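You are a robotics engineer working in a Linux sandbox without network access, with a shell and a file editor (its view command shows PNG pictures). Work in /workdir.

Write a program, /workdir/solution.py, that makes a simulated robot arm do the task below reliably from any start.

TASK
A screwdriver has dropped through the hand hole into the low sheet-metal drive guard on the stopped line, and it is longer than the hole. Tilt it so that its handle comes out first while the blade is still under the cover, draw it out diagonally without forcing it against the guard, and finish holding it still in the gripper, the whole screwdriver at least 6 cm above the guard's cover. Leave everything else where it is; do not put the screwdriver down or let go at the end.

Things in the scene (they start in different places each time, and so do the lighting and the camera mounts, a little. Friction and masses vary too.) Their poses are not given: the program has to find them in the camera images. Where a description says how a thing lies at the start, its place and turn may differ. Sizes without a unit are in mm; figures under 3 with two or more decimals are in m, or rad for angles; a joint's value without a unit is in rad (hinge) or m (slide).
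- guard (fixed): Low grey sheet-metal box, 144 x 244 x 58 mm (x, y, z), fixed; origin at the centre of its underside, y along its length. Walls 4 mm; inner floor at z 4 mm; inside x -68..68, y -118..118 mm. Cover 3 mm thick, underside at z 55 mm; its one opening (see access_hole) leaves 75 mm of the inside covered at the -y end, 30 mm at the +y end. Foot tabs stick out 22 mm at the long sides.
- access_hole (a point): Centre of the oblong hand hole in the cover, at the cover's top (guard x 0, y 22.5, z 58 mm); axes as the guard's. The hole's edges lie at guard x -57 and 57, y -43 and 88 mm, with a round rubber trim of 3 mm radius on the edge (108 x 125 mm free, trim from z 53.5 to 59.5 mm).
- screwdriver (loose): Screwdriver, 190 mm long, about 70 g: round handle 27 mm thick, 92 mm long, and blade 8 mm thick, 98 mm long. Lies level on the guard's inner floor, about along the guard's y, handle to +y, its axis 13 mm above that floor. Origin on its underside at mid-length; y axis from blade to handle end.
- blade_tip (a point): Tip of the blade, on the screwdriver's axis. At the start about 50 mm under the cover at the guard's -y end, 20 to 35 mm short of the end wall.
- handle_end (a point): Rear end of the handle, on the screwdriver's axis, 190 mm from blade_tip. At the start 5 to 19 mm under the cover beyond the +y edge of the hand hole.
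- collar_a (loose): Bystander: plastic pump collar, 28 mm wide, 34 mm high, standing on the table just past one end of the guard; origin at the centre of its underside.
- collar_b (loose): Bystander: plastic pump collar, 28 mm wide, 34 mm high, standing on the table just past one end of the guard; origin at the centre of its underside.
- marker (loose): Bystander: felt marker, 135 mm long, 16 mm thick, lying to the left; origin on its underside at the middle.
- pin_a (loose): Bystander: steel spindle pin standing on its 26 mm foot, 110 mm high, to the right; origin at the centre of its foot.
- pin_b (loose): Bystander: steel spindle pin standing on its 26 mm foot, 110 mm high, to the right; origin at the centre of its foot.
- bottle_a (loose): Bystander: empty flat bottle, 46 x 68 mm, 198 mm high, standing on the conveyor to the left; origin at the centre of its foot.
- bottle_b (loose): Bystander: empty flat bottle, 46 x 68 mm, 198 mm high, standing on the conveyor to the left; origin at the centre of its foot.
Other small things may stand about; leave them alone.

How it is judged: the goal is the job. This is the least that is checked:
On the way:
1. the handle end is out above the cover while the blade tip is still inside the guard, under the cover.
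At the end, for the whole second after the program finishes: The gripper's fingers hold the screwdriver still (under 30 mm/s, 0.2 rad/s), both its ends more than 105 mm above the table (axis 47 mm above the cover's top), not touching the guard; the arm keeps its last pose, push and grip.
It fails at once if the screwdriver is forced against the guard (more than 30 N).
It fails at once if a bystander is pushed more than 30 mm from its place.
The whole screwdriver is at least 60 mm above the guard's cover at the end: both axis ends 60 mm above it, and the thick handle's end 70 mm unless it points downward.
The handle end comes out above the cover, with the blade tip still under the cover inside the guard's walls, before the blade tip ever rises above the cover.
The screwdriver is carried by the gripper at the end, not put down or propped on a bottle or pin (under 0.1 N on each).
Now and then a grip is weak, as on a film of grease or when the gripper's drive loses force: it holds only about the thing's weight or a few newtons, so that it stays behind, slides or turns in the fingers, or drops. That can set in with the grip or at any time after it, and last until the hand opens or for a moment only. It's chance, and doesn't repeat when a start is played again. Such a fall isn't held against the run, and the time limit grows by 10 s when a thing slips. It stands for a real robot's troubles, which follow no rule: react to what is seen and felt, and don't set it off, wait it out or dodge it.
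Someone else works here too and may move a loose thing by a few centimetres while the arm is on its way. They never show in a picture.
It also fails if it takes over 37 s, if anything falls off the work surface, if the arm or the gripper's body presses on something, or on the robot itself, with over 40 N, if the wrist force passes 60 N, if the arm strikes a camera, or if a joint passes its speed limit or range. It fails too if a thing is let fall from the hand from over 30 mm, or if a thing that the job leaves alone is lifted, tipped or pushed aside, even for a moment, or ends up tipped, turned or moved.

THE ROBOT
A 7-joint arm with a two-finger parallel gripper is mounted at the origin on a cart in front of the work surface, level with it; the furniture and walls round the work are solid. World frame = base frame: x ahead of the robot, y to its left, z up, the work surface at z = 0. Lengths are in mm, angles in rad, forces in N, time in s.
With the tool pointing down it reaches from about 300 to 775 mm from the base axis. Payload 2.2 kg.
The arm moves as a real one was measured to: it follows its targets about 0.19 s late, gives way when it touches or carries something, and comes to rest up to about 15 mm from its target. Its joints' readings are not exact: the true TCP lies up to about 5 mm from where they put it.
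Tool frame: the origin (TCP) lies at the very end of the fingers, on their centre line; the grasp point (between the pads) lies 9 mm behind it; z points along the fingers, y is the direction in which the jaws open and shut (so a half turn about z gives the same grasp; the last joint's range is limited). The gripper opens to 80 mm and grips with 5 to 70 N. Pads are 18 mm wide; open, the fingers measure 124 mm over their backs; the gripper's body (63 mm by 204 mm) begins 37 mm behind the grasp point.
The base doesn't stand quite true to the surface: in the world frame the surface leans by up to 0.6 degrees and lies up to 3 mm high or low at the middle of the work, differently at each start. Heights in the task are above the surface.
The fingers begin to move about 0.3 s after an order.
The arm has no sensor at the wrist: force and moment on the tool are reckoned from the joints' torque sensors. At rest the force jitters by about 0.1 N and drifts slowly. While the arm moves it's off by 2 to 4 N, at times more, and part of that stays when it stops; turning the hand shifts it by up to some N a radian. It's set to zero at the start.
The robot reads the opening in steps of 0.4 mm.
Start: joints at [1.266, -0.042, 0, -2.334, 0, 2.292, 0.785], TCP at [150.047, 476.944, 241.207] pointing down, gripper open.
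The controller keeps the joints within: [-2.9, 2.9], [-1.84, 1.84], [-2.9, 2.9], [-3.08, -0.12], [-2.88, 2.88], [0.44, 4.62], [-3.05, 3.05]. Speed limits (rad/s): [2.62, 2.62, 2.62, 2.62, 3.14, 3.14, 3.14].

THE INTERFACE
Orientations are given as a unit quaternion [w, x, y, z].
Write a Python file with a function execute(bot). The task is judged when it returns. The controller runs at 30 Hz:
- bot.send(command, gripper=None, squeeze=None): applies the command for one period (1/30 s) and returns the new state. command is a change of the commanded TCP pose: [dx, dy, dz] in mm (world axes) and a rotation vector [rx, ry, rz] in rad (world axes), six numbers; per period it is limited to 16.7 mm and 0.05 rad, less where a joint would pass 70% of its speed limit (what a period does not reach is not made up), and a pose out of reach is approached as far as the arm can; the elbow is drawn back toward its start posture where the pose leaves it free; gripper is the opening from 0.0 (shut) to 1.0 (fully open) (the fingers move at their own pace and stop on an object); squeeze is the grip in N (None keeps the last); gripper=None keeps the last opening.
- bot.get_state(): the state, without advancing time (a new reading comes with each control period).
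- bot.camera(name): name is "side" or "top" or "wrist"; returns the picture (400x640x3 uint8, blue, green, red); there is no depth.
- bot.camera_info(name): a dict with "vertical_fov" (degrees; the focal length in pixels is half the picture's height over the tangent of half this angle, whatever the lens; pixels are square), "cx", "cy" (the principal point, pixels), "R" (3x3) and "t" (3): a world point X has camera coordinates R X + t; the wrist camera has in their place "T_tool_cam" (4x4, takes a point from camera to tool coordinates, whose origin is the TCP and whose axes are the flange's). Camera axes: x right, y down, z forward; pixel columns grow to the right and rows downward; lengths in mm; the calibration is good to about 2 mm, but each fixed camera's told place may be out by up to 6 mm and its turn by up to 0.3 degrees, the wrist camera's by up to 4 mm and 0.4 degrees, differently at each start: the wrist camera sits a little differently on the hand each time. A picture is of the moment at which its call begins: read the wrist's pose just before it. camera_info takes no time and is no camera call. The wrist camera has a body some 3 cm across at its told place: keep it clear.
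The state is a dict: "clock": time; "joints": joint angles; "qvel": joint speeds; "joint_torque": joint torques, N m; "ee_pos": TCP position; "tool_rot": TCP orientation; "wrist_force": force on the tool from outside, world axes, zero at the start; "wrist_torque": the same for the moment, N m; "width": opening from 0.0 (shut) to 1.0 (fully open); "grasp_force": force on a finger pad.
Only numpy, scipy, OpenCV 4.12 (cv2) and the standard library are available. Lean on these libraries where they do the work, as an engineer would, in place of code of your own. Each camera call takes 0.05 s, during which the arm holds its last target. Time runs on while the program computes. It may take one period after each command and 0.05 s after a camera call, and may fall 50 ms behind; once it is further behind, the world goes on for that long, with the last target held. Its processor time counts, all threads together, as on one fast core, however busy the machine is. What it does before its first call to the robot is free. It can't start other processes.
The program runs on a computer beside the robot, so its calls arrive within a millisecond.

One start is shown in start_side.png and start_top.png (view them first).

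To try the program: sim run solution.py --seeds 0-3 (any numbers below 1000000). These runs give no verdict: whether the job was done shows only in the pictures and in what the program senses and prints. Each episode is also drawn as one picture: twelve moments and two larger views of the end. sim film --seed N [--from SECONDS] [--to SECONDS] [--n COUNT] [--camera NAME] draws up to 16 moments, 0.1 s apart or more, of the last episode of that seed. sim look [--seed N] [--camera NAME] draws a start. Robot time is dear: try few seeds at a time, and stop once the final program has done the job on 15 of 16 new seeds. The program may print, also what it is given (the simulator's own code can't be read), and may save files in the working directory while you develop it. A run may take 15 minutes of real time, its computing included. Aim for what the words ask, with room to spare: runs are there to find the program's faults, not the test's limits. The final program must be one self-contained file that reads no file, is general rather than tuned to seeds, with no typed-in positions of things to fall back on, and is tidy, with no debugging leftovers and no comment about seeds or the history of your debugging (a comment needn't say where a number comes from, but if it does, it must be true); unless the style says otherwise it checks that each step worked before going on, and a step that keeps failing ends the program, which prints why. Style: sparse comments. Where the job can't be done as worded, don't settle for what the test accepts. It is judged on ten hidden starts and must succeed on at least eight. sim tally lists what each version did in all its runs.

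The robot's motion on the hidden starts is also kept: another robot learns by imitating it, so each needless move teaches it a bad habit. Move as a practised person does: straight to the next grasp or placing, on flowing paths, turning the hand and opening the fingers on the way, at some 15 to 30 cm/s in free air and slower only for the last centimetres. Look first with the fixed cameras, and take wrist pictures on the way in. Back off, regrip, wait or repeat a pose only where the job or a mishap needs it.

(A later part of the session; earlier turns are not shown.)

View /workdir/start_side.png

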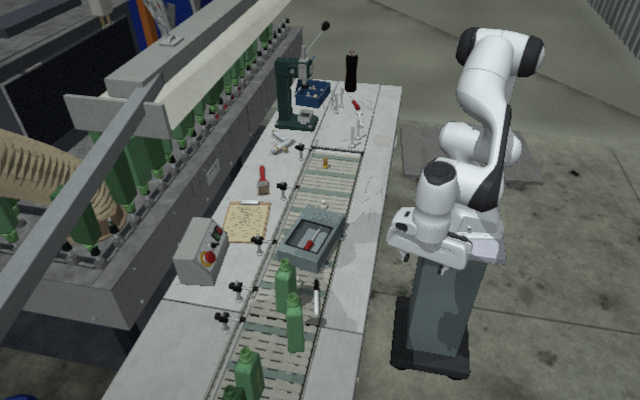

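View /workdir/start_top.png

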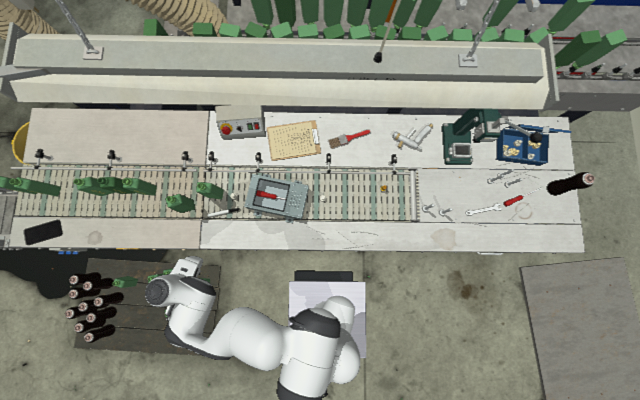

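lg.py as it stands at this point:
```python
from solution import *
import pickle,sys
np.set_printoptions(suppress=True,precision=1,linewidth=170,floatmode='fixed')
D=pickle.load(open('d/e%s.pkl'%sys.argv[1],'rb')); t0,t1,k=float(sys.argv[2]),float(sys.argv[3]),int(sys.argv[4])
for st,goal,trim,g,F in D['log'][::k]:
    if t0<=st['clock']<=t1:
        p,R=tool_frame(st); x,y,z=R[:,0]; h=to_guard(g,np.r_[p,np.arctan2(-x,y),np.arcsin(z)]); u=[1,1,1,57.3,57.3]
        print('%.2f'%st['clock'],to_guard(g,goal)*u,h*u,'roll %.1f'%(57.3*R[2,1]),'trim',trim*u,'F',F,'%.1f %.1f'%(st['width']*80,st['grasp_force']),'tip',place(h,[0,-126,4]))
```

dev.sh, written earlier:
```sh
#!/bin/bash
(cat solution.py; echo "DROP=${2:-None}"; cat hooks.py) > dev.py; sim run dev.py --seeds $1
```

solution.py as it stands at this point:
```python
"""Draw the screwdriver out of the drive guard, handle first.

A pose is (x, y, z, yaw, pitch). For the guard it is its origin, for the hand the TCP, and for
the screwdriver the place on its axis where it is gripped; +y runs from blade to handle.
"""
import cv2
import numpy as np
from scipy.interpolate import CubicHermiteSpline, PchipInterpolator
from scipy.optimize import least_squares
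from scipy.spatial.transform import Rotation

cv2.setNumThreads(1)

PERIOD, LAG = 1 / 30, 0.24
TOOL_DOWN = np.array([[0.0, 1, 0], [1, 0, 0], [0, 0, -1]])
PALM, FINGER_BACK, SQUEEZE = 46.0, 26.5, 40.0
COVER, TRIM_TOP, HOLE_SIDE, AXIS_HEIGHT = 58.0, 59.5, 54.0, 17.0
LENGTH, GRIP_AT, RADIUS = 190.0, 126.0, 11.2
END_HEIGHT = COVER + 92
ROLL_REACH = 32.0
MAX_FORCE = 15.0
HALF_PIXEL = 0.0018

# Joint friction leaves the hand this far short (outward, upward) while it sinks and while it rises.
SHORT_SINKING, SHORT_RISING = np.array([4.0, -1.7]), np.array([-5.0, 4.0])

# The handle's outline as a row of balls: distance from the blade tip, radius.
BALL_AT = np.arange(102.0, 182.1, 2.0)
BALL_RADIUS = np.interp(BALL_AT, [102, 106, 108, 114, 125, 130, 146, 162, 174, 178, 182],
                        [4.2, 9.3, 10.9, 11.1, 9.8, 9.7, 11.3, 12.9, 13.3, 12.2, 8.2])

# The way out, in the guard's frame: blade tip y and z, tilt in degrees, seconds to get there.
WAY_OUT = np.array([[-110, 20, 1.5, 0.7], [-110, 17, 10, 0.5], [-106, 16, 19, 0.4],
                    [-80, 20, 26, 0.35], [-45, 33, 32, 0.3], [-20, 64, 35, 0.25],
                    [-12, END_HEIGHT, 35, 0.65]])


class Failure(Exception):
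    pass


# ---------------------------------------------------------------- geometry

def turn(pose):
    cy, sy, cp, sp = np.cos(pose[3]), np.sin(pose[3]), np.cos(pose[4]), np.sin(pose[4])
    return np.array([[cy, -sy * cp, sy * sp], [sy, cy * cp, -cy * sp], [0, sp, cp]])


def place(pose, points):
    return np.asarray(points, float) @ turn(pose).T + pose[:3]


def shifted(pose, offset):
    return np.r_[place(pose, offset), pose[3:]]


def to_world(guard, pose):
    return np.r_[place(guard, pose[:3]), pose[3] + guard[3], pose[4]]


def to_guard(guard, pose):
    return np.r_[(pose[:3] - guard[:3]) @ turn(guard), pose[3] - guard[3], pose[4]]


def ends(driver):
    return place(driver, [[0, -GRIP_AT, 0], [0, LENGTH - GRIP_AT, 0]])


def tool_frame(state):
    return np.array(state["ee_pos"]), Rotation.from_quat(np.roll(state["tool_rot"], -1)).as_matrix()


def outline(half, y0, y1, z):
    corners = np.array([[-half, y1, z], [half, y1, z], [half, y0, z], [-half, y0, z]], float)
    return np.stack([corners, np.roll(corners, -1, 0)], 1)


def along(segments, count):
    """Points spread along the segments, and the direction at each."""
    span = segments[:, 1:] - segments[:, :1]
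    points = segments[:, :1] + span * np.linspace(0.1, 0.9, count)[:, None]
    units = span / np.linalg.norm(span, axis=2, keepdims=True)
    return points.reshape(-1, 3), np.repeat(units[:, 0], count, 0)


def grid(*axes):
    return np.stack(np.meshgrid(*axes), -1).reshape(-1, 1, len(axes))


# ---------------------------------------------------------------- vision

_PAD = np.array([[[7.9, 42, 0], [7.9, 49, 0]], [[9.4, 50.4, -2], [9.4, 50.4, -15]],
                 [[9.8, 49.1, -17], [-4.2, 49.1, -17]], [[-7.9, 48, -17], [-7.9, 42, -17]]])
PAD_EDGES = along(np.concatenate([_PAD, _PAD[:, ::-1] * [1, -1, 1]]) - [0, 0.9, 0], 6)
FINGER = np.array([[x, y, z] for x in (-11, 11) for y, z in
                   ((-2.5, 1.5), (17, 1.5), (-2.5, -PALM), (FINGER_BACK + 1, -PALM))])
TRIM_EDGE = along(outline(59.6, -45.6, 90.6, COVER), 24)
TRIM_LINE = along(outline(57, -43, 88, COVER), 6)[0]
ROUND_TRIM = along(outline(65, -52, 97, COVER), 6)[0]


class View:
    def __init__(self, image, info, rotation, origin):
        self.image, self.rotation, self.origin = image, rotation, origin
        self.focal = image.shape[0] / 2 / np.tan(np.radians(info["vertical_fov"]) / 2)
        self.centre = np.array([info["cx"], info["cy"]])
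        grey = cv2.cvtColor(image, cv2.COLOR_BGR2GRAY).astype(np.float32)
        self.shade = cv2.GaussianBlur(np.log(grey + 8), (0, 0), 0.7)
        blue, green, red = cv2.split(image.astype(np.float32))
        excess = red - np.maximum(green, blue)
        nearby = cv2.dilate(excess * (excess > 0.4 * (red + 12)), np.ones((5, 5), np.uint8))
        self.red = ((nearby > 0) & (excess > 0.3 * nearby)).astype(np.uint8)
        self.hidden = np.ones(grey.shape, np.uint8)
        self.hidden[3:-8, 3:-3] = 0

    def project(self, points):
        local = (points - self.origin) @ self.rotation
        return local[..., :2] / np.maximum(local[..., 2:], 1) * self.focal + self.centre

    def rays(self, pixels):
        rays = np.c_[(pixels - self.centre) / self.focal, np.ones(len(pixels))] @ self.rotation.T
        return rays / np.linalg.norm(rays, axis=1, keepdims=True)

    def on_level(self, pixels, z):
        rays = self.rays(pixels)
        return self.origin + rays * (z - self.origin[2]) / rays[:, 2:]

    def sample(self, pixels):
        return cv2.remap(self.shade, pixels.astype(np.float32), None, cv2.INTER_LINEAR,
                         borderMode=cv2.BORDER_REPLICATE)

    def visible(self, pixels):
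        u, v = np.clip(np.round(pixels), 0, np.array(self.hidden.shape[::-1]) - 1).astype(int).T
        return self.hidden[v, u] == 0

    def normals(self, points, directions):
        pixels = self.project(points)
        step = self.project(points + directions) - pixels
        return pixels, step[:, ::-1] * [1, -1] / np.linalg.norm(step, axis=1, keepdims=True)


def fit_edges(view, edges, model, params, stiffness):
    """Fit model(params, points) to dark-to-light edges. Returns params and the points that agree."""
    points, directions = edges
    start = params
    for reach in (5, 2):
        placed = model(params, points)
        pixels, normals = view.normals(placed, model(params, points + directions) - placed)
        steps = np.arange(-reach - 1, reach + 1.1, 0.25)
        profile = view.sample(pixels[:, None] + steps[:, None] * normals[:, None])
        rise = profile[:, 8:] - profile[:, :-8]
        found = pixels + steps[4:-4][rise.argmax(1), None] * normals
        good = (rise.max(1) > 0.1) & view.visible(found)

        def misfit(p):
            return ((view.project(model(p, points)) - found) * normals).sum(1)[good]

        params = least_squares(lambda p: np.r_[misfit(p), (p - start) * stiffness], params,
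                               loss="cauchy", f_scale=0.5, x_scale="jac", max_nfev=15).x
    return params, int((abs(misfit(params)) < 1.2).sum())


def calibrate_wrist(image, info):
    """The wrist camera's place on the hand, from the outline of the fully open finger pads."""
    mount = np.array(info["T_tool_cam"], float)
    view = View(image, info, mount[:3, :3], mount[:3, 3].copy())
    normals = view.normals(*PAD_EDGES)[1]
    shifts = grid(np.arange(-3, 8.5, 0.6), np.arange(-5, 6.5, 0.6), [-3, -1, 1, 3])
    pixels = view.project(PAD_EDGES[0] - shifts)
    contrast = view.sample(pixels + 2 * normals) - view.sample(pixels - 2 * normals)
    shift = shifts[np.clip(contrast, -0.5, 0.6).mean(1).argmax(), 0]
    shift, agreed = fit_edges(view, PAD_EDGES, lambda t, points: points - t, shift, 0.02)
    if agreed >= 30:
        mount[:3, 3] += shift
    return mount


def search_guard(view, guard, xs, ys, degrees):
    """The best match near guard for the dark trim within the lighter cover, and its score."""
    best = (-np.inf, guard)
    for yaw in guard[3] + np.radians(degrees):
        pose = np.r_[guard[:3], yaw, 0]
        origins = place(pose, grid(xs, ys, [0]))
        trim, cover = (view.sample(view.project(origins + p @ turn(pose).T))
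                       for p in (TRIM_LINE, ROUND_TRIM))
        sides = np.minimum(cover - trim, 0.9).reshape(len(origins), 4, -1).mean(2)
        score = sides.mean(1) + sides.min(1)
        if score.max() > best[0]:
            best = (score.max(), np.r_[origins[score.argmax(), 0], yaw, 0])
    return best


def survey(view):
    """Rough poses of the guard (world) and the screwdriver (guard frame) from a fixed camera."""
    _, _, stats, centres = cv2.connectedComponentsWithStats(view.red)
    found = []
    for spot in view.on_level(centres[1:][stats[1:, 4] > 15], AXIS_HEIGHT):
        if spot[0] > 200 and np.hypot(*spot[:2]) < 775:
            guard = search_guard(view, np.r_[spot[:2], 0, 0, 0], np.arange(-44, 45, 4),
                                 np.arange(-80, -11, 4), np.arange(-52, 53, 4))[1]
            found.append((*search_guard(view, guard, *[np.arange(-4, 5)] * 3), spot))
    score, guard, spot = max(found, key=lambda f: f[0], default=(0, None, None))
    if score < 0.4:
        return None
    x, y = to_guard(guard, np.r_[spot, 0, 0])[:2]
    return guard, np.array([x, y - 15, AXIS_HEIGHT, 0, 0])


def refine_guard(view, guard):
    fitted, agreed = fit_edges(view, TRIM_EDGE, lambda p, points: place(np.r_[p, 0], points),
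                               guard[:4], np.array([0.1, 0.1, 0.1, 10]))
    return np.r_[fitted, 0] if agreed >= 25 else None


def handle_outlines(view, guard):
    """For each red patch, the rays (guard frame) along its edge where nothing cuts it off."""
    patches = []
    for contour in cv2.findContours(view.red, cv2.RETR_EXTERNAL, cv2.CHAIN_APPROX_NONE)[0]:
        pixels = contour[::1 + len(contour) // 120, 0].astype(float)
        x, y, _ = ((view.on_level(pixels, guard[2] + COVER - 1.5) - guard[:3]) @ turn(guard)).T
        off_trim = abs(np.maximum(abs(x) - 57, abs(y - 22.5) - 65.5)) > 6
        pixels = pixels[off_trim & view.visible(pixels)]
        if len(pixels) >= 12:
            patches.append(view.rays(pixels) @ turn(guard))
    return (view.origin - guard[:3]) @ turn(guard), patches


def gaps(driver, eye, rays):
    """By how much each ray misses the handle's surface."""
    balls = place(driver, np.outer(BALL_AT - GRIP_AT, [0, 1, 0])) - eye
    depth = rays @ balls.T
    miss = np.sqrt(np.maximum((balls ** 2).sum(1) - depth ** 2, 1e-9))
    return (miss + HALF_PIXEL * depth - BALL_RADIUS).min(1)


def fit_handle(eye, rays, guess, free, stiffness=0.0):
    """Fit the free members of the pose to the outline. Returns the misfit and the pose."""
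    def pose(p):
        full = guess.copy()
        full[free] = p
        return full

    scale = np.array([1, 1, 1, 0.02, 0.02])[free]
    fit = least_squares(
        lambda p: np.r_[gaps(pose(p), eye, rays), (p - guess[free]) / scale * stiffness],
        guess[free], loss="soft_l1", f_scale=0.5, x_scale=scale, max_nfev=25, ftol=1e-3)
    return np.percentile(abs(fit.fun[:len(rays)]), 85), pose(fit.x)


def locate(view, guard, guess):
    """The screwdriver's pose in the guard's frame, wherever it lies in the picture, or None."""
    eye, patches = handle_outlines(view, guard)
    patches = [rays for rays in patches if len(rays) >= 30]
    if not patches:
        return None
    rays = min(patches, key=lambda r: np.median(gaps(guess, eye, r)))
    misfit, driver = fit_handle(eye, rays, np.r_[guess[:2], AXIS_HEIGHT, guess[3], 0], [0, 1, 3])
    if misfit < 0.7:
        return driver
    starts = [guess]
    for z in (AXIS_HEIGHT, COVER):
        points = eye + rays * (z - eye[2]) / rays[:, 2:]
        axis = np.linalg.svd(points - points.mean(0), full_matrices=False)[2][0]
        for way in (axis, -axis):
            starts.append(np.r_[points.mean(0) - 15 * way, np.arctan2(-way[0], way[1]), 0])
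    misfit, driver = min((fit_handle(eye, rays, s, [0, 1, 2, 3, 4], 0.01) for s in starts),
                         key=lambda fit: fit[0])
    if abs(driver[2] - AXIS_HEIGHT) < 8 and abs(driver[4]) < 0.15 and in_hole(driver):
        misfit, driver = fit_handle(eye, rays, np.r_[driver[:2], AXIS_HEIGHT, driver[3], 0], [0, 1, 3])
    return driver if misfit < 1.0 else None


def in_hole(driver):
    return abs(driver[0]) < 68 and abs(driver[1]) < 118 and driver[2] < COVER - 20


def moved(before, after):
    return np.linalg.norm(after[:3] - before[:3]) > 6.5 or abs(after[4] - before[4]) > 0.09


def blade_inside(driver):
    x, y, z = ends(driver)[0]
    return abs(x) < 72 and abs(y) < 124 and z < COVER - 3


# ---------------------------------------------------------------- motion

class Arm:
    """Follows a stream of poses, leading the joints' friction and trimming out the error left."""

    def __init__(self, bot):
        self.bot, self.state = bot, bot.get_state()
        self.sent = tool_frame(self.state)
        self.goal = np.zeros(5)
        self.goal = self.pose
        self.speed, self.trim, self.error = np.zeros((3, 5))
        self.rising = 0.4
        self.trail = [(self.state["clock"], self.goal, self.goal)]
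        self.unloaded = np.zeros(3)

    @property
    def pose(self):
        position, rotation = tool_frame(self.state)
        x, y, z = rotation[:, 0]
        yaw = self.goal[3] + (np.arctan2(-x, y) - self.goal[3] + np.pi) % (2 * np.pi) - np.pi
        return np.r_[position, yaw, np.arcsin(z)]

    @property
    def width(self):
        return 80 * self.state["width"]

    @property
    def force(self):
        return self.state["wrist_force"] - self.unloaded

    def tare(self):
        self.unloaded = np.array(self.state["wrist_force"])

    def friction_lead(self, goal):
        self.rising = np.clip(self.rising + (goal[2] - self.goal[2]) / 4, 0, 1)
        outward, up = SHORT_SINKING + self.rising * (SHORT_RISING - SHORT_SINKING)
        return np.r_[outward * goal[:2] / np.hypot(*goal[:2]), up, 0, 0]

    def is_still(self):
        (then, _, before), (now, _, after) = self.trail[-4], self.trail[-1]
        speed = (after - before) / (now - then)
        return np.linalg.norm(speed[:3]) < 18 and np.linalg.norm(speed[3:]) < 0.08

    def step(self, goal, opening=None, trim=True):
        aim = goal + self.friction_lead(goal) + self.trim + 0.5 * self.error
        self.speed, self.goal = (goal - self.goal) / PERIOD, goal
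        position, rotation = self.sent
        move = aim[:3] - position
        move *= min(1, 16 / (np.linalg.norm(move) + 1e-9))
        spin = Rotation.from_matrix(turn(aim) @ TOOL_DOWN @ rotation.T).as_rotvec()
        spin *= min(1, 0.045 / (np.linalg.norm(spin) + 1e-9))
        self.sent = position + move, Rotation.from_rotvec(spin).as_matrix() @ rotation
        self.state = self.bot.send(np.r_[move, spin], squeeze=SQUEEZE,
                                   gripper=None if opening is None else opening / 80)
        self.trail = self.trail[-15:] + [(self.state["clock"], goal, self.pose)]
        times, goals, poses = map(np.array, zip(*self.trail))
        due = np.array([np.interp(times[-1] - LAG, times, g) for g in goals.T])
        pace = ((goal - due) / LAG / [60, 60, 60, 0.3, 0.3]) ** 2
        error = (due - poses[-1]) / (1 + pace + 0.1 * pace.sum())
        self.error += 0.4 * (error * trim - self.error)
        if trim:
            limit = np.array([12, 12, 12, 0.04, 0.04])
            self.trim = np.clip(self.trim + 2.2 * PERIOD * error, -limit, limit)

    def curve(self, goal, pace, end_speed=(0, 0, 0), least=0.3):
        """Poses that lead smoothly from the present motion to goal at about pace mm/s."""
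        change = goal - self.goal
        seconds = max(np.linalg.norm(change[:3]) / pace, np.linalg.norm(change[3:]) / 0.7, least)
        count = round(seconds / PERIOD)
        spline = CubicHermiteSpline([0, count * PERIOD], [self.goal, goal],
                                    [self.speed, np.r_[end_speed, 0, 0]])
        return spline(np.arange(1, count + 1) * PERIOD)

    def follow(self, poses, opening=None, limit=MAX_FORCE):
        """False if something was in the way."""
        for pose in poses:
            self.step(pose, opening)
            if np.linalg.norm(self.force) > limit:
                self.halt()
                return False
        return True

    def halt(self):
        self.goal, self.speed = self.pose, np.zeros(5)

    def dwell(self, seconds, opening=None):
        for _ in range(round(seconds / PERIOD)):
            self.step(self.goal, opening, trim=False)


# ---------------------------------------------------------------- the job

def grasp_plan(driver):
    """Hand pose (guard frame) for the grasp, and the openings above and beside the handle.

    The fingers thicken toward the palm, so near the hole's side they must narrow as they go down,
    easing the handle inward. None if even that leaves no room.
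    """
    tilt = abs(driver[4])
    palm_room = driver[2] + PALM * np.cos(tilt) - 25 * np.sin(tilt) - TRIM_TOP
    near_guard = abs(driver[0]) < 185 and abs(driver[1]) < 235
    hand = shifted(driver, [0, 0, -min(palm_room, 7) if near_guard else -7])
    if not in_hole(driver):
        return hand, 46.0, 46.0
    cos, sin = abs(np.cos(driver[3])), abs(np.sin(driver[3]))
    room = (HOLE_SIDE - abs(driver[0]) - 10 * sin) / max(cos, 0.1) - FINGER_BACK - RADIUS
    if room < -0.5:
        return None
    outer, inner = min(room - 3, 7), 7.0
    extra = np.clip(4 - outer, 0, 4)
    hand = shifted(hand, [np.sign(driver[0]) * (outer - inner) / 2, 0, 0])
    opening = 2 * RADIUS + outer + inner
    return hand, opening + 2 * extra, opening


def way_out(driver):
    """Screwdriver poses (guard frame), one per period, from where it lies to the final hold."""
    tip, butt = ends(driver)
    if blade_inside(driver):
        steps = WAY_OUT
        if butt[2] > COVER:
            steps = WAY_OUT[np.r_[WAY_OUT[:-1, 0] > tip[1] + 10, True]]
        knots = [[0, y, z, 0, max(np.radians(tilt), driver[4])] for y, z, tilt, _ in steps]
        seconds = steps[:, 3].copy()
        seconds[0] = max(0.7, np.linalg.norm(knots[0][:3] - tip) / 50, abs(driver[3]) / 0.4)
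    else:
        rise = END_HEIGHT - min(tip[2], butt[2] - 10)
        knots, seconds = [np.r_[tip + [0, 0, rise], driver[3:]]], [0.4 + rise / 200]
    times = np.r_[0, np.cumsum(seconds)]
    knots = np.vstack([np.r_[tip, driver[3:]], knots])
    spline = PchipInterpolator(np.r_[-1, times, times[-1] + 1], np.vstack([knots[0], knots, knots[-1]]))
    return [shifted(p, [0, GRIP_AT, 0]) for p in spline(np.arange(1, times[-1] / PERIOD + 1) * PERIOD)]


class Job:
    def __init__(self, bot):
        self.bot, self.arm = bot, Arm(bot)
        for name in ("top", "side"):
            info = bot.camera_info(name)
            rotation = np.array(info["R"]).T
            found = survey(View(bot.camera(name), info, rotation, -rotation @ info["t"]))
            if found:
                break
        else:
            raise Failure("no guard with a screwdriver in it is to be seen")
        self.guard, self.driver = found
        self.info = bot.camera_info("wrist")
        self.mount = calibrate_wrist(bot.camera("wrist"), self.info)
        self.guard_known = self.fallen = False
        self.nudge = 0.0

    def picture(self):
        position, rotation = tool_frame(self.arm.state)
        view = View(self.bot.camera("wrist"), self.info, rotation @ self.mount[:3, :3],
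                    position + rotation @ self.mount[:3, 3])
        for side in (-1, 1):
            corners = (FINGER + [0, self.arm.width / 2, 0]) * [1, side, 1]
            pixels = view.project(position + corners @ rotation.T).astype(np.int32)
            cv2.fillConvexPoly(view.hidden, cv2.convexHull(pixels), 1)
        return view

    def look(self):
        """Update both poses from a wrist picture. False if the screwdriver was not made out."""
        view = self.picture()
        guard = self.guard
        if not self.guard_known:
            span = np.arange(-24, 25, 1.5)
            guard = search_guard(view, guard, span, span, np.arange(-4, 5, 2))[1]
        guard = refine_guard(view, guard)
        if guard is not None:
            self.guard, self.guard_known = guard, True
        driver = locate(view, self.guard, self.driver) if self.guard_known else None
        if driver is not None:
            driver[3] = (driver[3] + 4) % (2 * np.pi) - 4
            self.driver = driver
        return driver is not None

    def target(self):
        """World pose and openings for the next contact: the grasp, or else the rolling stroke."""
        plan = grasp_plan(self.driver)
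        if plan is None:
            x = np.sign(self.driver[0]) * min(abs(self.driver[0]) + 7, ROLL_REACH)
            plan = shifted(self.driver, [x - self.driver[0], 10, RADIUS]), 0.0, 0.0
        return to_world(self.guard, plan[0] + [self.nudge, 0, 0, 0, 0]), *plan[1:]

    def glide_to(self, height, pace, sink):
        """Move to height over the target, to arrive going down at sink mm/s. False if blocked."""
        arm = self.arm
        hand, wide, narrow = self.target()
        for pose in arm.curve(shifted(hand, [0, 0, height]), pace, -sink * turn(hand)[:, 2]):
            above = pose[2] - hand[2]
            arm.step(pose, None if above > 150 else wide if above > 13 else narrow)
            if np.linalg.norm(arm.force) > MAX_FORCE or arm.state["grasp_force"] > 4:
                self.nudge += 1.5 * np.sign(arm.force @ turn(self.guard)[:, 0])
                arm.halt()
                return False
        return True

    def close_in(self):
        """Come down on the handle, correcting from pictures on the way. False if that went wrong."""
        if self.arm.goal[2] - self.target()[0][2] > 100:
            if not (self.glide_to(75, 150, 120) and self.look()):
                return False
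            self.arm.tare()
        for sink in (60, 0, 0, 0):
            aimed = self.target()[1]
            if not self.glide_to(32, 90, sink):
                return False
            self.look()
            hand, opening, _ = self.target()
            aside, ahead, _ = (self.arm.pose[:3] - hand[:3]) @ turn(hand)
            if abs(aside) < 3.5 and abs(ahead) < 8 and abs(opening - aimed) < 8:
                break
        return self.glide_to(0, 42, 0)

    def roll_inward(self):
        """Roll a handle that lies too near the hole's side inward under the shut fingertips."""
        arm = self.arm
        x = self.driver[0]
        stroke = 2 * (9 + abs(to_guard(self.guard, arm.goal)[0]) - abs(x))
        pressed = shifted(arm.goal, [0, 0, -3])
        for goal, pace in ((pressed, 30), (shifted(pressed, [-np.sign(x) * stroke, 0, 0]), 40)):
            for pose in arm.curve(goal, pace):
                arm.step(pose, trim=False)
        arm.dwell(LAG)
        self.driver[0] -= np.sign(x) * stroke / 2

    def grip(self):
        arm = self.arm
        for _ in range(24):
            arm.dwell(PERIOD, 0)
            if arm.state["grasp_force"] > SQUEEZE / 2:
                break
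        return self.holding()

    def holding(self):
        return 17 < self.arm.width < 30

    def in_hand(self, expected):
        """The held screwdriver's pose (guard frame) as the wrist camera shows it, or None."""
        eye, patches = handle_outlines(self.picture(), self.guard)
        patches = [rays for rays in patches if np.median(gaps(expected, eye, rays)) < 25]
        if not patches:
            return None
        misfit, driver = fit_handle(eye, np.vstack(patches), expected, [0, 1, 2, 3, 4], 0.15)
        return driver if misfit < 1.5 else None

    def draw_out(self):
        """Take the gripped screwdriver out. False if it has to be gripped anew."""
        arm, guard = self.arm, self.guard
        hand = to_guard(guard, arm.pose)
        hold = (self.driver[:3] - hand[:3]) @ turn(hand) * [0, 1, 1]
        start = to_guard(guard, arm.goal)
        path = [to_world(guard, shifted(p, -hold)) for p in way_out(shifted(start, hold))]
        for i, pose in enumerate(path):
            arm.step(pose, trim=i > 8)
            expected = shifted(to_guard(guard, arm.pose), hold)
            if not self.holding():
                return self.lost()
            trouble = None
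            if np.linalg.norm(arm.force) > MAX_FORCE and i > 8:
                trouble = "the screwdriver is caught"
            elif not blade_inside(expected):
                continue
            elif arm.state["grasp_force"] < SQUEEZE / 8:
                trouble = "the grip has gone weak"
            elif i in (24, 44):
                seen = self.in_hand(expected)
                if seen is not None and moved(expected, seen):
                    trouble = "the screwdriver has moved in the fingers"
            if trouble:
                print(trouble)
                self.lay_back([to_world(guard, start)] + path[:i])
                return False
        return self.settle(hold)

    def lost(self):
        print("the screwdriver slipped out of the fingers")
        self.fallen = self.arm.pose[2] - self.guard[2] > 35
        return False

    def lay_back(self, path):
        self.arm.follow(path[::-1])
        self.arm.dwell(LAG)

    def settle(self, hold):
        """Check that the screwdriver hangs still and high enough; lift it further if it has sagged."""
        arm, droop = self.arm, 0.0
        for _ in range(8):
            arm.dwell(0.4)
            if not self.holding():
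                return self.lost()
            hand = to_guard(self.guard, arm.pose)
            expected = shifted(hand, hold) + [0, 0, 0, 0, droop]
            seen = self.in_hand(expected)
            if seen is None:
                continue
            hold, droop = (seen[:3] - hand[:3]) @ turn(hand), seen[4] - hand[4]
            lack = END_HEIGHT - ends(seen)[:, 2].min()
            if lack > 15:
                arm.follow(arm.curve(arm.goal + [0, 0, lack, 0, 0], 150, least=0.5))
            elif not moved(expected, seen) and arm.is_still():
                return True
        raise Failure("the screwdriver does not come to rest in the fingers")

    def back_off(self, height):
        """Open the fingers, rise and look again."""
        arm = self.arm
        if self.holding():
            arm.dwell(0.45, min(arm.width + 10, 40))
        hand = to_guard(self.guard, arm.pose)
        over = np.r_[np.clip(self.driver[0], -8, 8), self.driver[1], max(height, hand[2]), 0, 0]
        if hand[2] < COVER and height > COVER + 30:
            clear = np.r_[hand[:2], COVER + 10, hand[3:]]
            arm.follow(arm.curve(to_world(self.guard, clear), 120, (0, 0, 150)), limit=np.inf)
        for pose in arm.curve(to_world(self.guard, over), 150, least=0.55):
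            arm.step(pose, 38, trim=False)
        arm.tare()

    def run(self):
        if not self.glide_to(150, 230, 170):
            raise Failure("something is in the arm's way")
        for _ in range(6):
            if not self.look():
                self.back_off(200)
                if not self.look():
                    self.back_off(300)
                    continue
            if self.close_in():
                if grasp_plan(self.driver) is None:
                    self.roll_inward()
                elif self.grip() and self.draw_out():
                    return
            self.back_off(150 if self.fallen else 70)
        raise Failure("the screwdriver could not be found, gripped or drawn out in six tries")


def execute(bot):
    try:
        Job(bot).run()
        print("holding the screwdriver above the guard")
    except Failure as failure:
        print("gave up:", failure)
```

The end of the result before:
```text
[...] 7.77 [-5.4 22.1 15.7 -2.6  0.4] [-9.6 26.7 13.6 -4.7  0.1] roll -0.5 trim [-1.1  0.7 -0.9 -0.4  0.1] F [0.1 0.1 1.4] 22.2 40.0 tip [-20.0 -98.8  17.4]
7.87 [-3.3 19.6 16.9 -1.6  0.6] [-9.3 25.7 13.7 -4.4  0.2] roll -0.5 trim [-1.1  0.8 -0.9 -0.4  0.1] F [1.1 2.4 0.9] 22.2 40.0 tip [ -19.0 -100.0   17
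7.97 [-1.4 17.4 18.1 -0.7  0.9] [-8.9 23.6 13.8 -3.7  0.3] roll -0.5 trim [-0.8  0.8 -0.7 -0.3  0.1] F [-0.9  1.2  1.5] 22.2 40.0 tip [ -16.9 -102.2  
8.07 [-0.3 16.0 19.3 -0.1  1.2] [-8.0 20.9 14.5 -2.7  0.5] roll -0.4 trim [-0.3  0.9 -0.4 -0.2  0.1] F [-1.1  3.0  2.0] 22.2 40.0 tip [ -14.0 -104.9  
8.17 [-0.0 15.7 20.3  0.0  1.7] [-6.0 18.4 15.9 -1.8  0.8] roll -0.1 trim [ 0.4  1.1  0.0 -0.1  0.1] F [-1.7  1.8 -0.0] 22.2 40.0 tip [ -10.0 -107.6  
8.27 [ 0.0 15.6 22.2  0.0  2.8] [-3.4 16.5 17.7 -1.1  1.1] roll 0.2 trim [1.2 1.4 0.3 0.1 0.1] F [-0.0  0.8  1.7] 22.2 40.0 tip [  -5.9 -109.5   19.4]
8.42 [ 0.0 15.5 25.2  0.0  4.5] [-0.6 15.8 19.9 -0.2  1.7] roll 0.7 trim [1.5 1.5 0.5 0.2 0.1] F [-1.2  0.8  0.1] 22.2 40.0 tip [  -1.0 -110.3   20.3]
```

```bash
cd /workdir; cat > w.py <<'E'
from solution import *
import pickle,sys
for n in sys.argv[1:]:
    D=pickle.load(open('d/e%s.pkl'%n,'rb')); L=[l for l in D['log'] if l[0]['grasp_force']>20]
    if not L: continue
    st,_,_,g,F=L[0]; p,R=tool_frame(st)
    print(n,'z %.1f roll %.1f F %.1f'%(p[2]-g[2],57.3*R[2,1],F[2]),' '.join('%.1f/%.1f'%(l[0]['width']*80,l[0]['grasp_force']) for l in L[::9]))
E
python3 w.py 0 1 2 3 4 5 6 7 8 11 12 13; python3 lg.py 12 3.5 5.5 2 | cut -c1-150; sim film --seed 8 --from 4.0 --to 9.2 --n 12 --camera wrist
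```

```text
0 z 12.4 roll -0.6 F 5.0 22.6/40.2 22.2/40.0 22.2/40.0 22.2/40.0 22.2/39.9 22.2/40.0 22.2/40.0 22.2/40.0 22.2/40.0 22.2/40.0 22.2/40.0 22.2/40.0
1 z 13.3 roll -0.5 F 7.3 22.6/40.2 22.6/40.0 22.6/39.9 22.6/40.0 22.6/39.9 22.6/40.0 22.6/40.0 22.6/40.0 22.6/40.0 22.6/40.0 22.6/40.0 22.6/40.0
2 z 15.3 roll -0.1 F 4.0 22.2/39.9 22.2/39.8 22.2/39.8 22.2/39.8 22.2/39.8 22.2/39.8 22.2/39.9 22.2/39.9 22.2/39.9 22.2/39.9 22.2/39.9 22.2/39.9 22.2/39.9 22.2/39.9 22.2/39.9 22.2/39.9 22.2/39.9 22.2/39.9 22.2/39.9 22.2/39.9 22.2/39.9 22.2/39.9
3 z 15.2 roll -0.5 F -1.6 22.2/40.0 22.2/40.0 22.2/40.0 22.2/40.0 22.2/40.0 22.2/40.0 22.2/40.0 22.2/40.0 22.2/40.0 22.2/40.0 22.2/40.0 22.2/40.0 22.2/40.0 22.2/40.0 22.2/40.0 22.2/40.0 22.2/40.0 22.2/40.0 22.2/40.0 22.2/40.0 22.2/40.0 22.2/40.0
4 z 15.2 roll -0.6 F 0.1 21.9/40.0 21.9/39.9 21.9/39.9 21.9/39.9 21.9/39.9 21.9/39.9 21.9/39.9 21.9/39.9 21.9/39.9 21.9/39.9 21.9/39.9 21.9/39.9 21.9/39.9 21.9/39.9 21.9/39.9 21.9/39.9 21.9/39.9 21.9/39.9 21.9/39.9 21.9/39.9
5 z 13.3 roll -0.1 F -1.0 22.6/40.0 22.2/40.0 22.2/40.0 22.2/40.0 22.2/40.0 22.2/40.0 22.2/40.0 22.2/40.0 22.2/40.0 22.2/40.0 22.2/40.0
6 z 14.7 roll -0.1 F -1.1 22.2/40.0 22.2/40.0 22.2/40.0 22.2/40.0 22.2/40.0 22.2/40.0 22.2/40.0 22.2/40.0 22.2/39.9 22.2/39.9 22.2/39.9 22.2/39.9 22.2/39.9 22.2/39.9
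7 z 14.6 roll 0.0 F -0.6 22.2/39.9 22.2/39.9 22.2/39.9 22.2/39.9 22.2/39.9 22.2/39.9 22.2/39.9 22.2/39.9 22.2/39.9 22.2/39.9 22.2/39.9 22.2/39.9
8 z 14.1 roll 0.0 F 0.7 22.2/40.0 22.2/39.9 22.2/39.9 22.2/39.9 22.2/39.9 22.2/39.9 22.2/39.9 22.2/39.9 22.2/39.9 22.2/39.9 22.2/39.9 22.2/39.9 22.2/39.9 22.2/39.9
11 z 14.8 roll -0.5 F 1.0 21.9/39.6 21.9/39.6 21.9/39.5 21.9/39.5 21.9/39.5 21.9/39.5 21.9/39.5 21.9/39.5 21.9/39.5 21.9/39.5 21.9/39.5 21.9/39.5
12 z 15.2 roll -0.6 F 0.0 22.2/39.9 22.2/39.9 22.2/39.9 21.2/39.1 21.2/39.1 21.2/39.1 21.2/39.1 21.2/39.1 21.2/39.1 21.2/39.1 21.2/39.1 21.2/39.1
13 z 13.6 roll -0.5 F 2.1 22.2/40.0 22.2/40.0 22.2/40.0 22.2/40.0 22.2/40.0 22.2/40.0 22.2/40.0 22.2/40.0 22.2/40.0 22.2/40.0 22.2/40.0 22.2/40.0
3.52 [ 8.0 34.5 17.5 -1.4 -0.0] [ 8.1 34.2 29.2 -1.5  0.1] roll -0.4 trim [0.1 3.1 0.6 0.0 1.0] F [-1.0 -2.9  1.2] 34.2 0.0 tip [  4.9 -91.7  32.9]
3.58 [ 8.0 34.6 15.6 -1.4 -0.0] [ 8.0 34.6 25.8 -1.5  0.2] roll -0.4 trim [ 0.1  3.0  0.5 -0.0  0.9] F [-1.2 -2.5  0.2] 34.2 0.0 tip [  4.8 -91.4  29.
3.65 [ 8.0 34.7 14.3 -1.4 -0.0] [ 7.9 34.9 22.8 -1.5  0.2] roll -0.5 trim [ 0.1  3.0  0.3 -0.0  0.9] F [-1.2 -1.4 -0.2] 33.2 0.0 tip [  4.7 -91.1  26.
3.72 [ 8.0 34.8 13.6 -1.3 -0.0] [ 7.9 35.1 20.1 -1.5  0.2] roll -0.5 trim [ 0.2  2.9  0.2 -0.0  0.9] F [ 0.3 -1.3  0.0] 32.5 0.0 tip [  4.7 -90.8  23.
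3.78 [ 8.0 34.8 13.5 -1.3  0.0] [ 8.0 35.4 18.0 -1.5  0.2] roll -0.5 trim [ 0.2  2.7  0.0 -0.0  0.9] F [-0.5 -2.2 -0.4] 32.5 0.0 tip [  4.8 -90.6  21.
3.85 [ 8.0 34.8 13.5 -1.3  0.0] [ 8.2 35.5 16.4 -1.5  0.3] roll -0.5 trim [ 0.2  2.7  0.0 -0.0  0.9] F [-1.2 -1.6  0.0] 32.5 0.0 tip [  4.9 -90.5  19.
3.92 [ 8.0 34.8 13.5 -1.3  0.0] [ 8.4 35.7 15.4 -1.5  0.3] roll -0.6 trim [ 0.2  2.7  0.0 -0.0  0.9] F [-1.8 -2.0  0.7] 32.5 0.0 tip [  5.1 -90.3  18.
3.98 [ 8.0 34.8 13.5 -1.3  0.0] [ 8.6 35.9 15.0 -1.5  0.4] roll -0.6 trim [ 0.2  2.7  0.0 -0.0  0.9] F [-0.4 -1.0  0.8] 32.5 0.0 tip [  5.3 -90.1  18.
4.05 [ 8.0 34.8 13.5 -1.3  0.0] [ 8.8 36.1 15.1 -1.5  0.5] roll -0.6 trim [ 0.2  2.7  0.0 -0.0  0.9] F [-1.0 -2.6  0.9] 32.5 0.0 tip [  5.4 -89.8  18.
4.12 [ 8.0 34.8 13.5 -1.3  0.0] [ 8.9 36.4 15.2 -1.6  0.5] roll -0.6 trim [ 0.2  2.7  0.0 -0.0  0.9] F [-2.5 -2.6  0.3] 29.3 0.0 tip [  5.5 -89.6  18.
4.18 [ 8.0 34.8 13.5 -1.3  0.0] [ 9.0 36.6 15.2 -1.6  0.6] roll -0.6 trim [ 0.2  2.7  0.0 -0.0  0.9] F [-2.3 -2.8  0.1] 23.3 4.2 tip [  5.6 -89.4  17.
4.25 [ 8.0 34.7 13.5 -1.3  0.0] [ 9.0 36.6 15.2 -1.6  0.7] roll -0.6 trim [ 0.2  2.7  0.0 -0.0  0.9] F [-3.0 -2.1  0.1] 22.2 39.9 tip [  5.6 -89.4  17
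4.32 [ 7.6 33.9 13.8 -1.3  0.0] [ 9.1 36.6 15.2 -1.5  0.7] roll -0.6 trim [ 0.2  2.7  0.0 -0.0  0.9] F [-2.8 -2.1  1.4] 22.2 39.9 tip [  5.7 -89.4  17
4.38 [ 6.9 32.4 14.4 -1.2  0.1] [ 9.1 36.6 15.2 -1.5  0.7] roll -0.6 trim [ 0.2  2.7  0.0 -0.0  0.9] F [-3.0 -2.6  2.5] 22.2 39.9 tip [  5.8 -89.4  17
4.45 [ 5.9 30.4 15.1 -1.0  0.2] [ 9.1 36.6 15.2 -1.4  0.7] roll -0.6 trim [ 0.2  2.7  0.0 -0.0  0.9] F [-3.9 -2.5  4.1] 22.2 39.9 tip [  5.9 -89.4  17
4.52 [ 4.9 28.1 16.0 -0.8  0.3] [ 9.2 36.5 15.2 -1.4  0.8] roll -0.7 trim [ 0.2  2.7  0.0 -0.0  0.9] F [-4.0 -2.6  2.8] 22.2 39.9 tip [  6.1 -89.5  17
4.58 [ 3.7 25.7 17.0 -0.6  0.4] [ 9.1 36.3 15.2 -1.4  0.8] roll -0.6 trim [ 0.2  2.6 -0.1 -0.0  0.8] F [-4.0 -1.1  2.0] 22.2 39.9 tip [  6.1 -89.7  17
4.65 [ 2.6 23.4 18.0 -0.4  0.6] [ 8.8 35.3 15.2 -1.4  0.9] roll -0.6 trim [-0.0  2.2 -0.2  0.0  0.7] F [-2.6 -0.8  0.6] 22.2 39.9 tip [  5.8 -90.7  17
4.72 [ 1.6 21.2 19.1 -0.3  0.8] [ 7.8 32.5 15.2 -1.4  0.8] roll -0.5 trim [-0.2  1.8 -0.3  0.1  0.6] F [-0.7 -0.2  0.7] 22.2 39.9 tip [  4.7 -93.5  17
4.78 [ 0.8 19.4 20.0 -0.1  1.0] [ 6.0 28.5 15.3 -1.3  0.7] roll -0.6 trim [-0.4  1.5 -0.2  0.1  0.5] F [-1.4  1.1 -1.6] 22.2 39.9 tip [  3.1 -97.5  17
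4.85 [ 0.2 18.3 20.9 -0.0  1.2] [ 4.1 24.5 15.4 -1.2  0.7] roll -0.6 trim [-0.6  1.4 -0.0  0.2  0.5] F [ 0.7  0.6 -2.6] 22.2 39.9 tip [   1.4 -101.6  
4.92 [ 0.0 17.8 21.6  0.0  1.5] [ 2.4 21.2 16.0 -1.0  0.8] roll -0.7 trim [-0.7  1.4  0.3  0.3  0.4] F [-0.1 -1.6 -1.4] 22.2 39.9 tip [   0.1 -104.9  
4.98 [-0.0 17.8 22.5  0.0  2.0] [ 1.1 19.0 17.1 -0.8  1.0] roll -0.7 trim [-0.7  1.6  0.6  0.4  0.4] F [-0.7  0.5 -0.4] 22.6 16.8 tip [  -0.7 -107.1  
5.05 [-0.0 17.8 24.0  0.0  2.8] [ 0.4 17.9 18.8 -0.6  1.2] roll -0.7 trim [-0.8  1.8  0.9  0.5  0.4] F [-0.6 -1.9 -1.9] 21.2 39.1 tip [  -0.9 -108.1  
5.17 [-0.0 17.6 25.9  0.0  3.8] [ 0.0 18.3 22.1 -0.1  1.8] roll -0.7 trim [-0.8  1.9  1.0  0.5  0.4] F [ 0.2 -2.1 -2.6] 21.2 39.1 tip [  -0.3 -107.8  
5.23 [-0.0 17.5 28.2  0.0  5.1] [ 0.1 18.5 23.7  0.1  2.1] roll -0.6 trim [-0.8  1.8  0.9  0.6  0.4] F [-0.2 -1.5 -2.7] 21.2 39.1 tip [   0.3 -107.5  
5.30 [-0.0 17.2 30.7  0.0  6.5] [ 0.0 19.0 25.2  0.3  2.7] roll -0.6 trim [-0.7  1.7  0.8  0.5  0.4] F [-0.6 -2.6 -2.9] 21.2 39.1 tip [   0.6 -107.1  
5.37 [ 0.0 16.8 33.4  0.0  7.9] [-0.1 19.4 26.4  0.3  3.6] roll -0.6 trim [-0.7  1.5  0.7  0.5  0.4] F [-1.4 -3.3 -3.2] 21.2 39.1 tip [   0.6 -106.6  
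5.43 [ 0.0 16.4 36.1  0.0  9.3] [-0.2 19.4 27.8  0.3  4.8] roll -0.6 trim [-0.6  1.3  0.5  0.5  0.4] F [-1.6 -2.2 -2.8] 21.2 39.1 tip [   0.4 -106.5  
5.50 [ 0.0 16.0 38.8  0.0 10.7] [-0.2 18.7 29.4  0.2  6.2] roll -0.7 trim [-0.6  1.1  0.5  0.4  0.3] F [-0.4 -0.4 -3.0] 21.2 39.1 tip [   0.2 -107.0  
picture: /workdir/pics/part_0_8.png
```

```bash
cd /workdir; sed -i 's/25 \* np.sin(tilt) - TRIM_TOP$/25 * np.sin(tilt) - TRIM_TOP + 1/' solution.py; grep -n "palm_room =" solution.py; ./dev.sh 9-9 1.3 | cut -c1-175; ./dev.sh 10-10 2.1 | cut -c1-175; ./dev.sh 11-11 3.0 | cut -c1-175
```

```text
385:    palm_room = driver[2] + PALM * np.cos(tilt) - 25 * np.sin(tilt) - TRIM_TOP + 1
seed 9: ran (15.92 s)
  peaks (forces smoothed over 0.04 s; joint_speed as a share of its limit): {'wrist_N': 16.33, 'joint_speed': 0.32}
  printed:
    3.07 look True hand [  4.72  51.75 194.5   -0.46   0.34] g [ 439.21 -167.68    1.79    0.22    0.  ] d [ 2.35 40.02 17.    5.42  0.  ] cpu 0.030
    3.62 look True hand [  7.69  36.49 117.68   3.22  -0.32] g [ 440.01 -164.86    1.9     0.23    0.  ] d [ 2.49 40.25 17.    4.77  0.  ] cpu 0.014
    4.13 look True hand [-0.6  39.49 61.38  5.01 -0.12] g [ 440.92 -163.9     2.16    0.23    0.  ] d [ 2.66 41.24 17.    4.82  0.  ] cpu 0.014
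    4.95 close_in True hand [ 1.76 40.81 17.32  4.76  0.04] w 36.3 gf 0.0 F [-2.29 -2.29 -0.53]
    5.45 grip True hand [ 2.92 41.09 12.93  4.83  0.44] w 22.6 gf 40.0 F [-6.38  0.45  6.64]
    6.28 in_hand  hand [-3.49 16.37 16.93  0.83  0.35] diff [ 0.09  2.18  0.21  0.88 -0.83] ends [3.63 2.44] cpu 0.011
    the grip has gone weak
    7.97 lay_back None hand [ 7.86 15.28 26.92  0.92  0.56] 
    7.97 draw_out False hand [ 7.86 15.28 26.92  0.92  0.56] 
    8.50 back_off None hand [ 2.36 32.52 45.39  0.39  0.3 ] 
    8.50 look True hand [ 2.13 32.55 44.3   0.42  0.3 ] g [ 441.13 -163.88    3.25    0.23    0.  ] d [-2.57 24.75 17.   -1.25  0.  ] cpu 0.017
    8.88 look True hand [-0.88 38.59 62.89 -0.44 -0.05] g [ 440.85 -164.5     2.48    0.23    0.  ] d [-2.1  24.22 17.   -1.36  0.  ] cpu 0.015
    9.23 look True hand [-7.77 26.44 43.8  -1.95  0.28] g [ 441.16 -164.19    2.75    0.23    0.  ] d [-2.01 24.47 17.   -1.24  0.  ] cpu 0.017
    9.58 look True hand [-5.44 26.28 43.28 -1.47  0.16] g [ 441.07 -164.18    2.85    0.23    0.  ] d [-2.15 24.57 17.   -1.25  0.  ] cpu 0.016
    10.40 close_in True hand [-2.96 24.73 18.78 -1.26  0.01] w 36.3 gf 0.0 F [0.33 0.22 1.25]
    10.90 grip True hand [-1.88 24.45 12.37 -1.07  0.11] w 22.6 gf 40.0 F [-2.    1.73  5.87]
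    11.73 in_hand  hand [-2.65 16.36 15.49 -0.43  0.54] diff [ 0.35  0.99  0.39  0.73 -1.02] ends [3.42 1.33] cpu 0.010
    12.45 in_hand  hand [-2.14 12.93 37.49 -0.04 11.32] diff [ 0.02  0.22 -0.22  0.04  0.04] ends [0.4  0.28] cpu 0.009
    14.57 in_hand  hand [ -1.26  90.93 218.11   0.7   34.2 ] diff [ 0.01  0.48  0.24 -0.28  1.04] ends [2.47 1.24] cpu 0.011
    14.57 settle True hand [ -1.26  90.93 218.11   0.7   34.2 ] w 22.6 gf 40.0 F [ 2.01 -0.79 -1.13]
    14.57 draw_out True hand [ -1.26  90.93 218.11   0.7   34.2 ] 
    holding the screwdriver above the guard
    saved 14
seed 9 drawn, picture: /workdir/pics/film_20_9.png
1 run
seed 10: ran (14.38 s)
  peaks (forces smoothed over 0.04 s; joint_speed as a share of its limit): {'wrist_N': 10.75, 'joint_speed': 0.58}
  printed:
    2.83 look True hand [-18.19  45.08 193.19   0.06   0.15] g [462.78 -98.22   2.81  -0.28   0.  ] d [-2.08 32.01 17.    3.91  0.  ] cpu 0.025
    3.35 look True hand [ -5.11  33.52 117.85   2.34  -0.24] g [463.62 -95.35   3.83  -0.27   0.  ] d [-1.76 32.36 17.    3.98  0.  ] cpu 0.016
    3.87 look True hand [-2.7  30.2  61.79  4.01 -0.28] g [464.46 -94.07   3.99  -0.27   0.  ] d [-1.63 32.84 17.    4.04  0.  ] cpu 0.014
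    4.68 close_in True hand [-1.68 32.48 17.79  3.96  0.  ] w 36.3 gf 0.0 F [-0.85 -1.23 -1.03]
    5.18 grip True hand [-0.23 33.49 13.34  3.95  0.47] w 22.6 gf 40.0 F [-1.53 -0.47  0.05]
    6.02 in_hand  hand [-1.18 17.05 17.16  0.77  1.13] diff [ 0.45  2.04  0.95  0.96 -1.72] ends [5.75 2.33] cpu 0.010
    6.73 in_hand  hand [ 0.06 12.19 36.86 -0.3  11.33] diff [ 0.21  1.57  0.81  0.39 -0.28] ends [2.28 1.72] cpu 0.009
    the grip has gone weak
    8.25 lay_back None hand [ 9.42 14.82 57.61  0.25 18.44] 
    8.25 draw_out False hand [ 9.42 14.82 57.61  0.25 18.44] 
    8.78 back_off None hand [ 1.99 23.66 63.05  0.65  7.05] 
    8.78 look True hand [ 1.78 24.24 62.5   0.74  7.05] g [464.48 -94.67   4.54  -0.27   0.  ] d [-6.37 34.03 54.83  1.95 18.54] cpu 0.049
    9.30 look True hand [-4.72 26.09 76.71  0.3  10.86] g [464.45 -94.56   4.48  -0.27   0.  ] d [-7.17 31.83 53.62  1.93 18.67] cpu 0.042
    10.12 close_in True hand [-7.94 32.71 53.37  1.74 19.47] w 45.9 gf 0.0 F [-0.25  3.94  2.3 ]
    10.72 grip True hand [-6.27 34.64 48.56  1.81 19.4 ] w 22.6 gf 40.0 F [-0.11  3.37  1.57]
    11.55 in_hand  hand [-5.74 47.86 69.54  0.46 25.95] diff [-0.66 -0.92 -1.52 -1.12  2.21] ends [6.63 2.2 ] cpu 0.011
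    13.03 in_hand  hand [  1.81  94.61 219.79   0.39  35.43] diff [-0.66 -0.73 -1.38 -0.83  1.94] ends [5.56 2.05] cpu 0.008
    13.03 settle True hand [  1.81  94.61 219.79   0.39  35.43] w 22.6 gf 40.0 F [0.78 4.12 0.1 ]
    13.03 draw_out True hand [  1.81  94.61 219.79   0.39  35.43] 
    holding the screwdriver above the guard
    saved 15
seed 10 drawn, picture: /workdir/pics/film_21_10.png
1 run
seed 11: stopped at 32.36 s: the arm or the gripper's body pressed on something with over 40 N (gripper body/arm wrist3 on guard_c12) (32.36 s)
  peaks (forces smoothed over 0.04 s; joint_speed as a share of its limit): {'wrist_N': 42.29, 'joint_speed': 0.7}
  printed:
    2.33 look True hand [-28.04  40.22 199.39   0.02   0.08] g [453.72  35.53  -3.54  -0.38   0.  ] d [ 1.33 35.63 17.    4.81  0.  ] cpu 0.032
    2.92 look True hand [ -4.2   33.18 118.49   3.08  -0.18] g [452.95  39.32  -3.38  -0.37   0.  ] d [ 1.09 35.86 17.    5.24  0.  ] cpu 0.018
    3.43 look True hand [ 2.73 33.58 61.85  5.27 -0.31] g [452.47  41.23  -2.49  -0.37   0.  ] d [ 1.24 36.43 17.    5.06  0.  ] cpu 0.012
    4.22 close_in True hand [ 1.54 35.84 18.36  5.31 -0.07] w 36.3 gf 0.0 F [1.84 0.48 1.97]
    4.72 grip True hand [ 1.96 36.79 14.82  5.1   0.33] w 22.2 gf 40.0 F [-0.03 -1.08  6.06]
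    5.55 in_hand  hand [-0.42 14.66 17.32  0.88  0.94] diff [ 0.26  3.6   2.37  1.05 -2.32] ends [8.71 3.68] cpu 0.011
    6.27 in_hand  hand [ 0.26 13.76 39.22 -0.38 12.18] diff [ 0.05  2.15  2.15  0.38 -0.55] ends [3.93 2.77] cpu 0.011
    the screwdriver slipped out of the fingers
    7.88 draw_out False hand [  4.55  92.01 191.42   0.46  35.83] 
    8.75 back_off None hand [  2.15  44.72 197.14   0.55   4.87] 
    8.75 look False hand [  0.97  50.03 197.19   0.62   4.87] g [451.57  35.89  -2.54  -0.38   0.  ] d [ 1.24 36.43 17.    5.06  0.  ] cpu 0.018
    9.33 back_off None hand [  1.85  36.65 194.21  -0.14   0.22] 
    9.33 look False hand [  0.98  36.27 192.95   0.05   0.22] g [452.41  35.98  -1.29  -0.38   0.  ] d [ 1.24 36.43 17.    5.06  0.  ] cpu 0.014
    10.05 back_off None hand [  4.26  33.18 277.31  -0.59  -0.97] 
    10.05 look False hand [  3.4   35.94 277.13  -0.46  -0.97] g [452.12  33.13  -1.11  -0.38   0.  ] d [ 1.24 36.43 17.    5.06  0.  ] cpu 0.040
    10.63 back_off None hand [  2.93  36.78 287.5   -0.51  -0.6 ] 
    10.63 look True hand [  2.76  37.22 289.7   -0.27  -0.6 ] g [451.96  32.73  -3.31  -0.39   0.  ] d [  68.73  110.23  357.85 -112.    136.15] cpu 0.044
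    15.08 look True hand [ 23.3  109.59 341.62  10.67  59.14] g [451.96  32.73  -3.31  -0.39   0.  ] d [-34.26 169.73 380.62 -96.33 155.33] cpu 0.064
    16.40 look True hand [-55.95 153.43 372.5   34.21  36.19] g [451.96  32.73  -3.31  -0.39   0.  ] d [-133.25  172.81  373.84  -97.05  174.01] cpu 0.066
    17.48 look True hand [-137.78  177.4   360.15   26.87   16.89] g [451.96  32.73  -3.31  -0.39   0.  ] d [-258.78  219.68  344.95 -223.89   67.91] cpu 0.054
    21.67 look True hand [-172.95   56.1   314.41 -205.96   43.51] g [452.99  38.35  -0.16  -0.38   0.  ] d [-230.09   86.42  415.87 -201.44   48.76] cpu 0.040
    25.58 close_in True hand [-168.1  -105.27  357.28 -189.81   25.84] w 45.9 gf 0.0 F [ 0.65  5.24 -3.24]
    26.38 grip False hand [-145.19 -184.83  340.74 -187.54   17.95] w 2.1 gf 0.0 F [ 0.93  5.18 -3.08]
    31.55 back_off None hand [ -93.28 -102.65  135.34    2.87  -21.76] 
    31.55 look False hand [ -93.28 -102.65  135.34    2.87  -21.76] g [452.99  38.35  -0.16  -0.38   0.  ] d [-230.09   86.42  415.87 -201.44   48.76] cpu 0.011
    saved 16
seed 11 drawn, picture: /workdir/pics/film_22_11.png
1 run
```

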